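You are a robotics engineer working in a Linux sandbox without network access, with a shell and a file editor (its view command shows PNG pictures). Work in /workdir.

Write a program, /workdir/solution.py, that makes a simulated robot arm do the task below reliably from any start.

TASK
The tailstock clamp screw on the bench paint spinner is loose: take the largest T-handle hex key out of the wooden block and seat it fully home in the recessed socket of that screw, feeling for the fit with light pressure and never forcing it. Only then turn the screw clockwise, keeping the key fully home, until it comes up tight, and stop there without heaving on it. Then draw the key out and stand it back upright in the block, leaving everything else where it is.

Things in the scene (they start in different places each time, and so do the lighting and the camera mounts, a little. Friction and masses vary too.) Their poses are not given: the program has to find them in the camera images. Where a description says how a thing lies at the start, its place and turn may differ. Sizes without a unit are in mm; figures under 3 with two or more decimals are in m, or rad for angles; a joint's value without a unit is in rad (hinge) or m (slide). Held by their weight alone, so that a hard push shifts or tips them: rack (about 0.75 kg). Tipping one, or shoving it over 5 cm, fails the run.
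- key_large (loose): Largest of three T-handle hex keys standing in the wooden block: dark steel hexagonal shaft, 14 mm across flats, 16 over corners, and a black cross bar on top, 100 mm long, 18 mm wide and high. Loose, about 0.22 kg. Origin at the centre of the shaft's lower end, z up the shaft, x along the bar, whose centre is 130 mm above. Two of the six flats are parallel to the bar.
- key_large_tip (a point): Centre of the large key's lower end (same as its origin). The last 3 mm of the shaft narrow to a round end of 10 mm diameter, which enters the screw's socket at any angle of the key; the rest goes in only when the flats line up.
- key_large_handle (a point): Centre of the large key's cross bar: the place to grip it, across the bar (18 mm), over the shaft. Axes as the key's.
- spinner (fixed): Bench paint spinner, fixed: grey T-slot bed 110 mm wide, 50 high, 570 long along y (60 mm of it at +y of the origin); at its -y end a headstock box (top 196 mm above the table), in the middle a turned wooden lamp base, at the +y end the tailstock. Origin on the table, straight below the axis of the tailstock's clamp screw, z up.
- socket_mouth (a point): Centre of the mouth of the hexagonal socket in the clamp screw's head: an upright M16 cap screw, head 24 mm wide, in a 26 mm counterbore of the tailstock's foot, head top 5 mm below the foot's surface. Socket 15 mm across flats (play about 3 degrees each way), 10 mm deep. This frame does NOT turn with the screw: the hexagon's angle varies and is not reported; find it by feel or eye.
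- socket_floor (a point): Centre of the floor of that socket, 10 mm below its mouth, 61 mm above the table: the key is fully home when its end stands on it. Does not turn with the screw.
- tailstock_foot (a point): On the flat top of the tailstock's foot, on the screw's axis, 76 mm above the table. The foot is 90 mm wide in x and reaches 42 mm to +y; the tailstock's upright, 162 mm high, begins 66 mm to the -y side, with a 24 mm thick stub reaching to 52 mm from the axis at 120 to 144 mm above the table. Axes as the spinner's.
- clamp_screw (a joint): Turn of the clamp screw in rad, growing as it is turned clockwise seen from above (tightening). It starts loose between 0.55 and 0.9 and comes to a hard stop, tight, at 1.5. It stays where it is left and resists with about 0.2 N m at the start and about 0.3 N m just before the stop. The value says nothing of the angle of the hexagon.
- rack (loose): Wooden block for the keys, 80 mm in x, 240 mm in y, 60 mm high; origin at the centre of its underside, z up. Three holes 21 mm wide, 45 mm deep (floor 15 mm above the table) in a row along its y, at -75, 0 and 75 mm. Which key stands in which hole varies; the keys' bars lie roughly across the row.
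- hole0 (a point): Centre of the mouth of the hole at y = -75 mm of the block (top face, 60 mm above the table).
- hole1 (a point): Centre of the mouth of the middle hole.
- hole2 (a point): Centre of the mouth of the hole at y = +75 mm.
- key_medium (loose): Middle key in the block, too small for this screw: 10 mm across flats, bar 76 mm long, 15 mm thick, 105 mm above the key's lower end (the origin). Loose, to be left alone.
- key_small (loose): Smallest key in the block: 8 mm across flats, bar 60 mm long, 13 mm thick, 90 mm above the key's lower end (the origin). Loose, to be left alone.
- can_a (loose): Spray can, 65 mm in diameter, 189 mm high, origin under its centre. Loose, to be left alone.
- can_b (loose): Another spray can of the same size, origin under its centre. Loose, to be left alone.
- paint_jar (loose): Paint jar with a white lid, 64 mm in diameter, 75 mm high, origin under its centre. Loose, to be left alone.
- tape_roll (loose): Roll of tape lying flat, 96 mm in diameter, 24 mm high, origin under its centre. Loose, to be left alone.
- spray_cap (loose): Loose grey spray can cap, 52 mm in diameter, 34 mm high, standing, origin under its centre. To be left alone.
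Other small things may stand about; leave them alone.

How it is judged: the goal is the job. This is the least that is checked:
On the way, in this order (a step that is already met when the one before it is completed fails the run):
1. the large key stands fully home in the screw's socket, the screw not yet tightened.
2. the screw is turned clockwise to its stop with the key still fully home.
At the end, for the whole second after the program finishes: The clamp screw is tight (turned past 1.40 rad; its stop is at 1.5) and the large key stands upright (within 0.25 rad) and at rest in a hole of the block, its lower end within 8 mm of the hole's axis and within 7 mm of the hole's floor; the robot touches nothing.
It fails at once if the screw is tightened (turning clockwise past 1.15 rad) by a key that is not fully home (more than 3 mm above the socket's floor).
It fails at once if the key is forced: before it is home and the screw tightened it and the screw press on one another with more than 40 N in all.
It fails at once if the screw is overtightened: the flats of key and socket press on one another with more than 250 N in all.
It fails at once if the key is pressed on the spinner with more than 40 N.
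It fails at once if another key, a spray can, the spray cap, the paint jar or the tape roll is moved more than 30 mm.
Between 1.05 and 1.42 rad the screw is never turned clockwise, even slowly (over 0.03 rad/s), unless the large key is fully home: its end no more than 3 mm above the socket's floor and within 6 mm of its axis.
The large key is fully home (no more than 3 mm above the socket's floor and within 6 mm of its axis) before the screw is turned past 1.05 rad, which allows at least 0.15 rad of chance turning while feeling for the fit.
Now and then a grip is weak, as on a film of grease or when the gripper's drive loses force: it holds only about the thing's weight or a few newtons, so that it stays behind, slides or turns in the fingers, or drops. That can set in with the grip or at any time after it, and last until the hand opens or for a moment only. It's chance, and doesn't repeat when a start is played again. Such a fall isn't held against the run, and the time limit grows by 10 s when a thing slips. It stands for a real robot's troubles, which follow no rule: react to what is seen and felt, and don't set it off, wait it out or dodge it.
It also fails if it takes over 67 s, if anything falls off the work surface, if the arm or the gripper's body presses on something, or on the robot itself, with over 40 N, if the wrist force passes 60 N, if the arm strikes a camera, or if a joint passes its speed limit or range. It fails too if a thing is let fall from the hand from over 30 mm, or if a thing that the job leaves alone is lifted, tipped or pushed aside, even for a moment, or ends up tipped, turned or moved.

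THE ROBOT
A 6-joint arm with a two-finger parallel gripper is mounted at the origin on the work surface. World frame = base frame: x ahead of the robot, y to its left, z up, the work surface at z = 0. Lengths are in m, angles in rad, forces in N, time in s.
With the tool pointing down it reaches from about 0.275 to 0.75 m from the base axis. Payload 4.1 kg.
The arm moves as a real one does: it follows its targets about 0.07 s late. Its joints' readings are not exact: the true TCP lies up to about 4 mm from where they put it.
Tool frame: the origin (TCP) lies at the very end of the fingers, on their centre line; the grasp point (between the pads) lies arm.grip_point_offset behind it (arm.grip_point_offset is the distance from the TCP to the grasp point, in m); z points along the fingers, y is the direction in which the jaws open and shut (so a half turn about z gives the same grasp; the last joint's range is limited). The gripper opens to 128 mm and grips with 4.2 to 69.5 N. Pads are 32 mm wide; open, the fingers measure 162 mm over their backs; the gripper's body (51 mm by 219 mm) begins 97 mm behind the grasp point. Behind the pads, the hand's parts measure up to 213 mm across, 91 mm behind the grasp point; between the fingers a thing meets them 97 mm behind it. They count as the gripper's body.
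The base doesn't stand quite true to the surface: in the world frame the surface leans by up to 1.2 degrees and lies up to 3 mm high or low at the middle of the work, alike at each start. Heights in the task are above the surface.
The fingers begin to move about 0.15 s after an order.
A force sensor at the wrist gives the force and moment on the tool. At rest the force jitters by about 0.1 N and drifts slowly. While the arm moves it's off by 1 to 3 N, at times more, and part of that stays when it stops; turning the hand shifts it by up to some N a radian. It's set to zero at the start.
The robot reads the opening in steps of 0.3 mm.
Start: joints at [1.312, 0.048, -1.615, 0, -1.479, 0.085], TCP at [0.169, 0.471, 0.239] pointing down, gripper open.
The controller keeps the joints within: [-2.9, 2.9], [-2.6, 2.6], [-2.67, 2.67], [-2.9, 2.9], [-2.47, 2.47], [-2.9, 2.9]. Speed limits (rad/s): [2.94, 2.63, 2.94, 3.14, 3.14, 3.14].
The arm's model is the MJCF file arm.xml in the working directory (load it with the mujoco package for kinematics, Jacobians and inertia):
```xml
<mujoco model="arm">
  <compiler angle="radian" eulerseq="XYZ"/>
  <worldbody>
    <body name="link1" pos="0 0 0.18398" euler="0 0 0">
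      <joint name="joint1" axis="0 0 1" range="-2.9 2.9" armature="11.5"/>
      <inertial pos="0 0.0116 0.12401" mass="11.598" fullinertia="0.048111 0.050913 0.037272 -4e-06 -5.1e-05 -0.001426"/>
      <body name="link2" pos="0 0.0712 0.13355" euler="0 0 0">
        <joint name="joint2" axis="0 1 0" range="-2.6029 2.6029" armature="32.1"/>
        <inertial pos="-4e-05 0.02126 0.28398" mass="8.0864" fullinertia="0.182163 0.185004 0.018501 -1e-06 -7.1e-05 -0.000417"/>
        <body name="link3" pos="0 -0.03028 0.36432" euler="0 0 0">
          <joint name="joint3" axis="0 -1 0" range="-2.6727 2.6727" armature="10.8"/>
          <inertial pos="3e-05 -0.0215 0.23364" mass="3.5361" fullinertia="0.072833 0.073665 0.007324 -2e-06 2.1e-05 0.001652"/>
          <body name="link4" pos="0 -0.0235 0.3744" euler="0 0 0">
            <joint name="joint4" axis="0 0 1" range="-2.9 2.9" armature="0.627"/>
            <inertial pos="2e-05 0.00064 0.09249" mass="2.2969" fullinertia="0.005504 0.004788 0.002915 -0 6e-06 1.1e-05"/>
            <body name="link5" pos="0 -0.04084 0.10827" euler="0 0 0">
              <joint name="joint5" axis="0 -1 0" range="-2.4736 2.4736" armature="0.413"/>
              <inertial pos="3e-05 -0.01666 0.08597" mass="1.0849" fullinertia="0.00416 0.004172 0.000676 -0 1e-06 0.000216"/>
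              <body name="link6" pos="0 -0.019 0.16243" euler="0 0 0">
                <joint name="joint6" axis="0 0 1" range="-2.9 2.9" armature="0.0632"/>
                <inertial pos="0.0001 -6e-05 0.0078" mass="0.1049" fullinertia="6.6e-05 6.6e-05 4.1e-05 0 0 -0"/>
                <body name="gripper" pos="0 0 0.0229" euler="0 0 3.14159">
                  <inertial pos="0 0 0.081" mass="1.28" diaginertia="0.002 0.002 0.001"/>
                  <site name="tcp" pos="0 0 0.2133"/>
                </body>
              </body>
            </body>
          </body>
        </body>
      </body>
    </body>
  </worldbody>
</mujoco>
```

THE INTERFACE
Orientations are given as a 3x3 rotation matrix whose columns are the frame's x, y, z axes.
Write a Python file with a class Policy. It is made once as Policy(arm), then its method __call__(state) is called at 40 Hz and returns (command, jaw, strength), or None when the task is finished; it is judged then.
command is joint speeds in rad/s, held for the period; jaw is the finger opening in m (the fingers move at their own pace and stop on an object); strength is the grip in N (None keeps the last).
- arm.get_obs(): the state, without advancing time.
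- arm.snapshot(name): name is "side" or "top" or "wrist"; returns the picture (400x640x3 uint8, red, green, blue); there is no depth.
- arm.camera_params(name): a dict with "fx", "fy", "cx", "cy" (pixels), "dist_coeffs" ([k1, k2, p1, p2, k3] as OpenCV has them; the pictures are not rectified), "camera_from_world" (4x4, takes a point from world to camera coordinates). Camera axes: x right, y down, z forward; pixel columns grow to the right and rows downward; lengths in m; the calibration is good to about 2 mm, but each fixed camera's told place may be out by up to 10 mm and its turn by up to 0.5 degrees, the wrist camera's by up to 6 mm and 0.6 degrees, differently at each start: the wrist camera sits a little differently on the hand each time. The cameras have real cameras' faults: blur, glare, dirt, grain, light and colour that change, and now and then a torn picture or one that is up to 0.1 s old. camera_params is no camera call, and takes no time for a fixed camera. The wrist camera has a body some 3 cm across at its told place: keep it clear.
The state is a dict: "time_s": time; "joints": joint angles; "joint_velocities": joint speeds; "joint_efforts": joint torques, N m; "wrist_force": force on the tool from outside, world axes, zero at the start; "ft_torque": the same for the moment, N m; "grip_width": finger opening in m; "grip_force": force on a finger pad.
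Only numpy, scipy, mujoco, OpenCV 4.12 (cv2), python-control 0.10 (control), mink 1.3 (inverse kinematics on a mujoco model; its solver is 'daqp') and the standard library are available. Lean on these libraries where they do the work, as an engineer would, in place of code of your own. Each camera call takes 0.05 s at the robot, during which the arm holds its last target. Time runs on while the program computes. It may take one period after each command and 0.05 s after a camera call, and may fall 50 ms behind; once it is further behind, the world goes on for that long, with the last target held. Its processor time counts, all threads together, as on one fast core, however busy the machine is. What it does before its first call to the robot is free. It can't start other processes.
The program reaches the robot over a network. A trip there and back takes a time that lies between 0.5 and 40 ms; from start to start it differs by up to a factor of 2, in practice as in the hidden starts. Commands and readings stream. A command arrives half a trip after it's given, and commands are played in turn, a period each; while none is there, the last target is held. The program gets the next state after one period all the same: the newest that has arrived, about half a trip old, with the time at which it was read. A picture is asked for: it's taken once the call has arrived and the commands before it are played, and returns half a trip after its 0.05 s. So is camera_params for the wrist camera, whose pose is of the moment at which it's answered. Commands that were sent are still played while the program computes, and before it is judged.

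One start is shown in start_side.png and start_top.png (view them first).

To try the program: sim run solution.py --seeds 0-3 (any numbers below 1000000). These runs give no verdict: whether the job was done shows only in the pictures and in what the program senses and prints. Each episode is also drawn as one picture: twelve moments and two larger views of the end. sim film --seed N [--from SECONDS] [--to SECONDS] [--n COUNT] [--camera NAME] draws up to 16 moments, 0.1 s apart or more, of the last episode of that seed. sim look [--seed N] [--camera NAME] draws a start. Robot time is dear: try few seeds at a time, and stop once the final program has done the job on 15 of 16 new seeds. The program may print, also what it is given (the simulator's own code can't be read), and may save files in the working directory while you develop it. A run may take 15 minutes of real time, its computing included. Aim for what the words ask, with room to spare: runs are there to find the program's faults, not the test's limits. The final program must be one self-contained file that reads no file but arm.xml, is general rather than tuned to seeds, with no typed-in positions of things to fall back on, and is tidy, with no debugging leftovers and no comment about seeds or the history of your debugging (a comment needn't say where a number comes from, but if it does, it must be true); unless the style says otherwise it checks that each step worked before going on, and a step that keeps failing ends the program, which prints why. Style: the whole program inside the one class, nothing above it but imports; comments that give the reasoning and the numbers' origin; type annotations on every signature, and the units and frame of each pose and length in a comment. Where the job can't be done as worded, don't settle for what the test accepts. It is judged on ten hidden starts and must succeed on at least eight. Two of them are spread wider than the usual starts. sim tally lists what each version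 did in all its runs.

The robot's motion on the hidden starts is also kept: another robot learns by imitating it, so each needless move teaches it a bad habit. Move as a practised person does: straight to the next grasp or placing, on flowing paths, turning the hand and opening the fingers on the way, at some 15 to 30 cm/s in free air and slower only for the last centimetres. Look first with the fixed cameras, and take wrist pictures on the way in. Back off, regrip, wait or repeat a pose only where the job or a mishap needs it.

View /workdir/start_side.png

View /workdir/start_top.png

```bash
cd /workdir; ls -la; sim --help; sim run --help; sim look --help; sim film --help; nproc; python -V; python -c "import matplotlib; print(1)"
```

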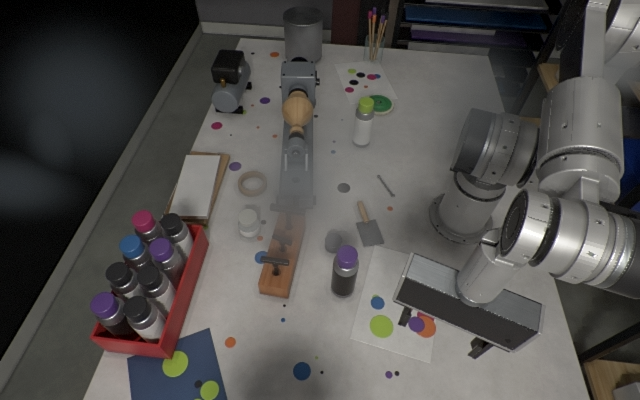

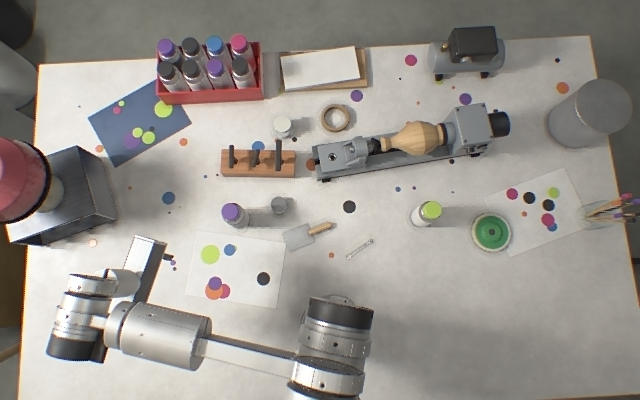

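```text
total 648
drwxr-xr-x  3 agent agent   4096 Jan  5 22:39 .
drwxr-xr-x 23 root  root    4096 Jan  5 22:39 ..
-rw-r--r--  1 agent agent   2093 Jan  1  1970 arm.xml
drwxr-xr-x  2 agent agent   4096 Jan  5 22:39 pics
-rw-r--r--  1 agent agent 333437 Jan  1  1970 start_side.png
-rw-r--r--  1 agent agent 309494 Jan  1  1970 start_top.png
usage: sim [-h] {run,look,film,tally} ...

positional arguments:
  {run,look,film,tally}

options:
  -h, --help            show this help message and exit
usage: sim run [-h] [--seeds SEEDS] [--film] program

positional arguments:
  program

options:
  -h, --help     show this help message and exit
  --seeds SEEDS
  --film
usage: sim look [-h] [--seed SEED] [--camera CAMERA]

options:
  -h, --help       show this help message and exit
  --seed SEED
  --camera CAMERA
usage: sim film [-h] [--seed SEED] [--from START] [--to STOP] [--n N]
                [--camera CAMERA]

options:
  -h, --help       show this help message and exit
  --seed SEED
  --from START
  --to STOP
  --n N
  --camera CAMERA
4
Python 3.13.15
1
```

```bash
cd /workdir; ls pics; sim tally; for s in 0 1 2 3; do sim look --seed $s --camera top; done; sim look --seed 0 --camera wrist; sim look --seed 0; ls -la pics
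```

```text
no runs yet
picture: /workdir/pics/look_1.png
picture: /workdir/pics/look_2.png
picture: /workdir/pics/look_3.png
picture: /workdir/pics/look_4.png
picture: /workdir/pics/look_5.png
picture: /workdir/pics/look_6.png
total 1996
drwxr-xr-x 2 agent agent   4096 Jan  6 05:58 .
drwxr-xr-x 4 agent agent   4096 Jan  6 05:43 ..
-rw-r--r-- 1 agent agent 300778 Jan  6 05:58 look_1.png
-rw-r--r-- 1 agent agent 313265 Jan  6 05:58 look_2.png
-rw-r--r-- 1 agent agent 445707 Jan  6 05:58 look_3.png
-rw-r--r-- 1 agent agent 348694 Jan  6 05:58 look_4.png
-rw-r--r-- 1 agent agent 271937 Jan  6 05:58 look_5.png
-rw-r--r-- 1 agent agent 343096 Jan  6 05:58 look_6.png
```

```bash
cd /workdir; ls -la; for s in 4 5 6 7 8 9; do sim look --seed $s --camera top; done; python -c "
import cv2,numpy as np
I=[cv2.imread(f'pics/look_{i}.png') for i in range(1,13)]
print([i.shape for i in I])
cv2.imwrite('m.png',np.vstack([np.hstack(I[i:i+2]) for i in (0,2,4)]))
cv2.imwrite('m2.png',np.vstack([np.hstack(I[i:i+2]) for i in (6,8,10)]))"
```

View /workdir/m.png

View /workdir/m2.png

```text
total 652
drwxr-xr-x  4 agent agent   4096 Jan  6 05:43 .
drwxr-xr-x 23 root  root    4096 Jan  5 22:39 ..
drwxr-xr-x  3 agent agent   4096 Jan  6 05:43 .config
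-rw-r--r--  1 agent agent   2093 Jan  1  1970 arm.xml
drwxr-xr-x  2 agent agent   4096 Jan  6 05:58 pics
-rw-r--r--  1 agent agent 333437 Jan  1  1970 start_side.png
-rw-r--r--  1 agent agent 309494 Jan  1  1970 start_top.png
picture: /workdir/pics/look_7.png
picture: /workdir/pics/look_8.png
picture: /workdir/pics/look_9.png
picture: /workdir/pics/look_10.png
picture: /workdir/pics/look_11.png
picture: /workdir/pics/look_12.png
[(400, 640, 3), (400, 640, 3), (400, 640, 3), (400, 640, 3), (400, 640, 3), (400, 640, 3), (400, 640, 3), (400, 640, 3), (400, 640, 3), (400, 640, 3), (400, 640, 3), (400, 640, 3)]
```

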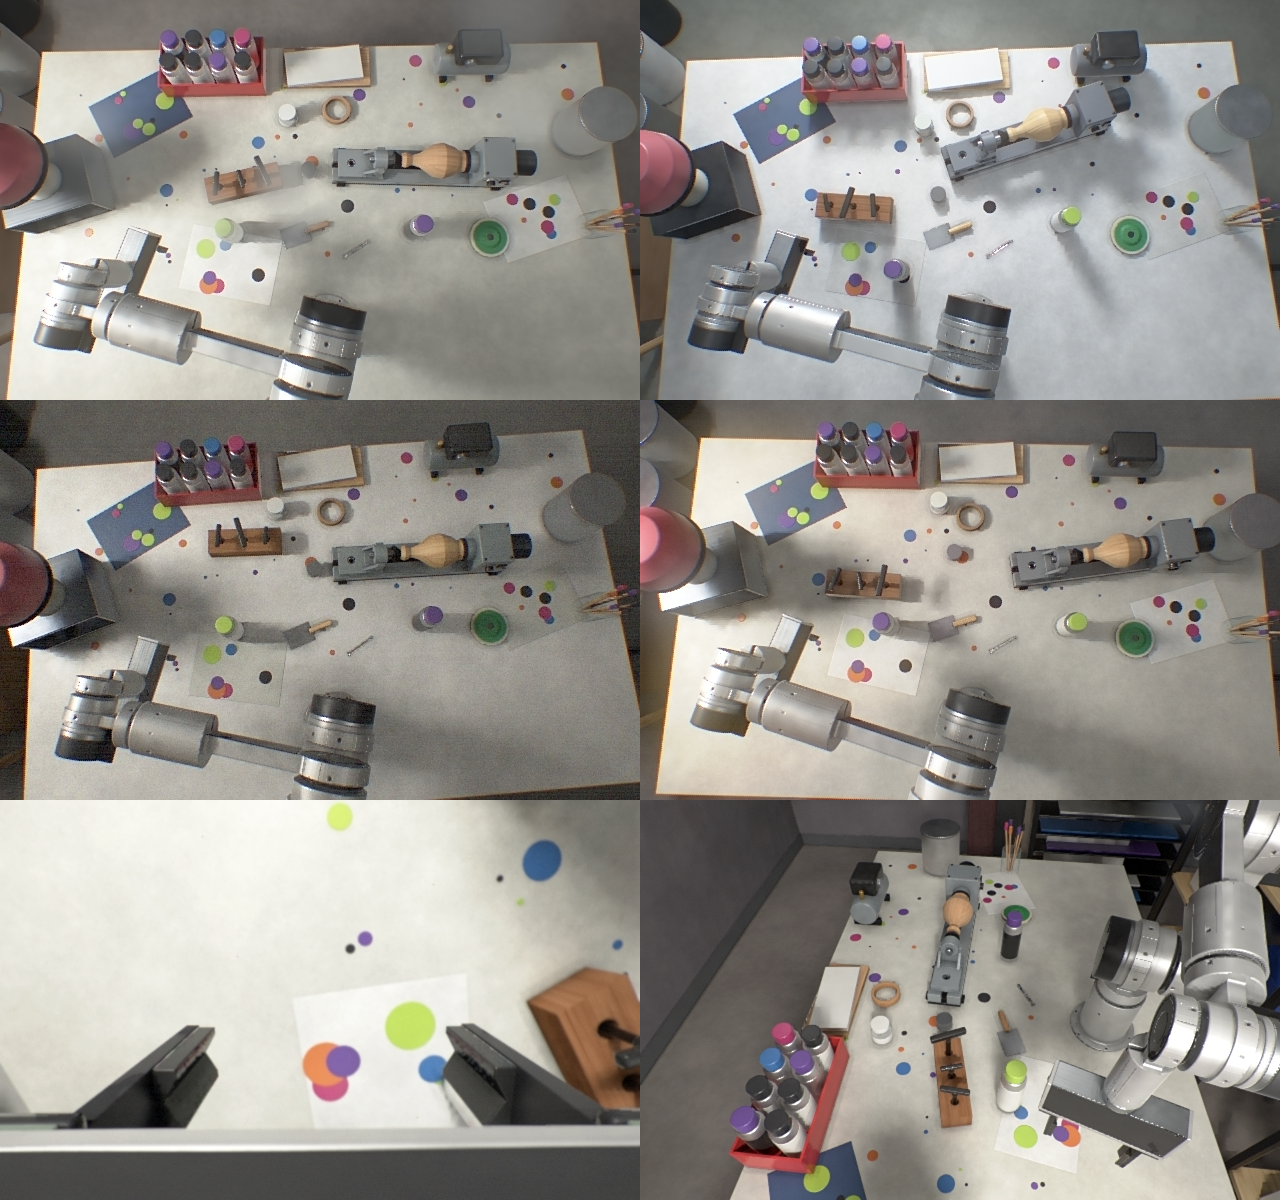

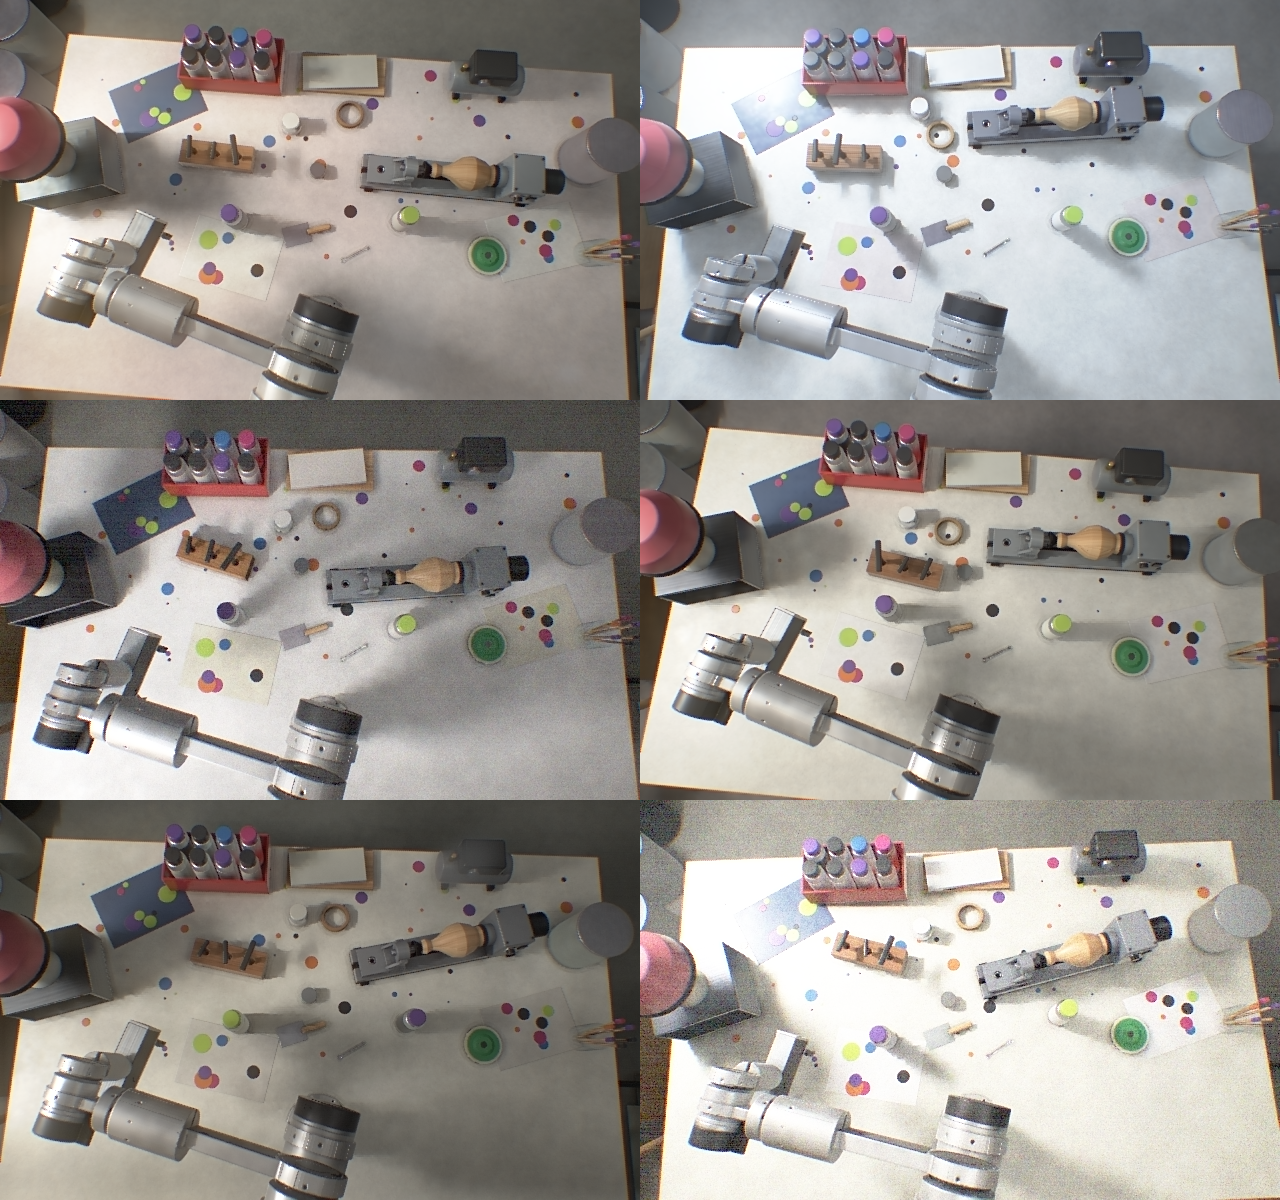

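```bash
cd /workdir; mkdir -p data; cat > probe0.py <<'E'
import numpy as np, pickle, time, os
class Policy:
    def __init__(self, arm):
        self.arm=arm
    def __call__(self, s):
        a=self.arm
        d={n:(a.snapshot(n),a.camera_params(n)) for n in ('top','side','wrist')}
        d['top2']=(a.snapshot('top'),a.camera_params('top'))
        d['s']=s
        import zlib
        tag=zlib.crc32(np.asarray(d['top'][1]['camera_from_world']).tobytes())
        print(tag,a.grip_point_offset,[x for x in dir(a) if x[0]!='_'],s, os.getcwd())
        pickle.dump(d,open(f'data/start_{tag}.pkl','wb'))
        return None
E
sim run probe0.py --seeds 0-1; ls data; python -c "
import pickle,glob,numpy as np
np.set_printoptions(precision=4,suppress=True)
for f in glob.glob('data/*.pkl'):
    d=pickle.load(open(f,'rb'))
    for n in ('top','side','wrist'):
        p=d[n][1];print(n,{k:v for k,v in p.items() if k!='camera_from_world'});print(np.linalg.inv(p['camera_from_world']))
"
```

```text
seed 0: ran (1.52 s)
  peaks (forces smoothed over 0.04 s; joint_speed as a share of its limit): {'wrist_N': 0.02, 'joint_speed': 0.0}
  printed:
    2570426707 0.0115 ['IKError', 'camera_params', 'get_obs', 'grip_point_offset', 'snapshot'] {'time_s': 0.0, 'joints': array([ 1.31189128e+00,  4.81826133e-02, -1.61558713e+00,  8.68392470e-05,
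           -1.47893730e+00,  8.48747582e-02]), 'joint_velocities': array([ 0.00134322, -0.00074585, -0.00264576, -0.00097298, -0.00212533,
            0.00020292]), 'joint_efforts': array([-4.64558761e-02, -3.76663117e+01,  3.01868466e+01, -1.41859901e+00,
           -1.25048817e-02,  1.70133397e-03]), 'wrist_force': array([0., 0., 0.]), 'ft_torque': array([-3.75765233e-05, -5.28713688e-04,  3.19824408e-04]), 'grip_force': 0.0, 'grip_width': 0.128366} /workdir
seed 1: ran (1.52 s)
  peaks (forces smoothed over 0.04 s; joint_speed as a share of its limit): {'wrist_N': 0.02, 'joint_speed': 0.0}
  printed:
    2819455736 0.0115 ['IKError', 'camera_params', 'get_obs', 'grip_point_offset', 'snapshot'] {'time_s': 0.0, 'joints': array([ 1.31190298e+00,  4.81933403e-02, -1.61560345e+00,  7.51882177e-05,
           -1.47893400e+00,  8.49057185e-02]), 'joint_velocities': array([-4.53340204e-04,  5.20603383e-04, -2.26258166e-03,  1.53238497e-07,
            2.87394065e-03,  2.46977031e-03]), 'joint_efforts': array([-4.55235226e-02, -3.76719496e+01,  3.01889745e+01, -1.41796051e+00,
           -7.75381584e-03,  3.98534499e-03]), 'wrist_force': array([0., 0., 0.]), 'ft_torque': array([0.00612809, 0.00408516, 0.00230913]), 'grip_force': 0.0, 'grip_width': 0.128366} /workdir
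2 run
start_2570426707.pkl
start_2819455736.pkl
top {'fx': 486.76, 'fy': 486.76, 'cx': 316.42, 'cy': 177.2, 'dist_coeffs': array([0., 0., 0., 0., 0.])}
[[-0.0244 -0.9799  0.1982  0.1624]
 [-0.9995  0.0275  0.0125  0.0009]
 [-0.0177 -0.1978 -0.9801  1.595 ]
 [ 0.      0.      0.      1.    ]]
side {'fx': 391.31, 'fy': 390.74, 'cx': 316.67, 'cy': 197.13, 'dist_coeffs': array([-0.0538,  0.0624,  0.0001,  0.0006, -0.0206])}
[[-0.9955 -0.0827  0.0452  0.4074]
 [-0.0927  0.7744 -0.6259  0.7559]
 [ 0.0168 -0.6273 -0.7786  1.017 ]
 [ 0.      0.      0.      1.    ]]
wrist {'fx': 360.3333333333333, 'fy': 360.1666666666667, 'cx': 320.3333333333333, 'cy': 199.83333333333334, 'dist_coeffs': array([-0.028 ,  0.0185,  0.    ,  0.    ,  0.    ])}
[[ 0.9415 -0.3283 -0.0765  0.1888]
 [-0.3371 -0.9168 -0.2143  0.5391]
 [ 0.0002  0.2275 -0.9738  0.4326]
 [ 0.      0.      0.      1.    ]]
top {'fx': 486.76, 'fy': 486.76, 'cx': 316.42, 'cy': 177.2, 'dist_coeffs': array([0., 0., 0., 0., 0.])}
[[-0.0361 -0.9784  0.2034  0.1391]
 [-0.999   0.0406  0.0181  0.0124]
 [-0.026  -0.2025 -0.9789  1.6138]
 [ 0.      0.      0.      1.    ]]
side {'fx': 391.31, 'fy': 390.74, 'cx': 316.67, 'cy': 197.13, 'dist_coeffs': array([-0.0538,  0.0624,  0.0001,  0.0006, -0.0206])}
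[[-0.9985 -0.0347  0.0426  0.4068]
 [-0.0537  0.7797 -0.6239  0.77  ]
 [-0.0116 -0.6252 -0.7804  1.0332]
 [ 0.      0.      0.      1.    ]]
wrist {'fx': 360.3333333333333, 'fy': 360.1666666666667, 'cx': 320.3333333333333, 'cy': 199.83333333333334, 'dist_coeffs': array([-0.028 ,  0.0185,  0.    ,  0.    ,  0.    ])}
[[ 0.9415 -0.3283 -0.0765  0.1888]
 [-0.3371 -0.9168 -0.2143  0.5391]
 [ 0.0002  0.2275 -0.9738  0.4326]
 [ 0.      0.      0.      1.    ]]
```

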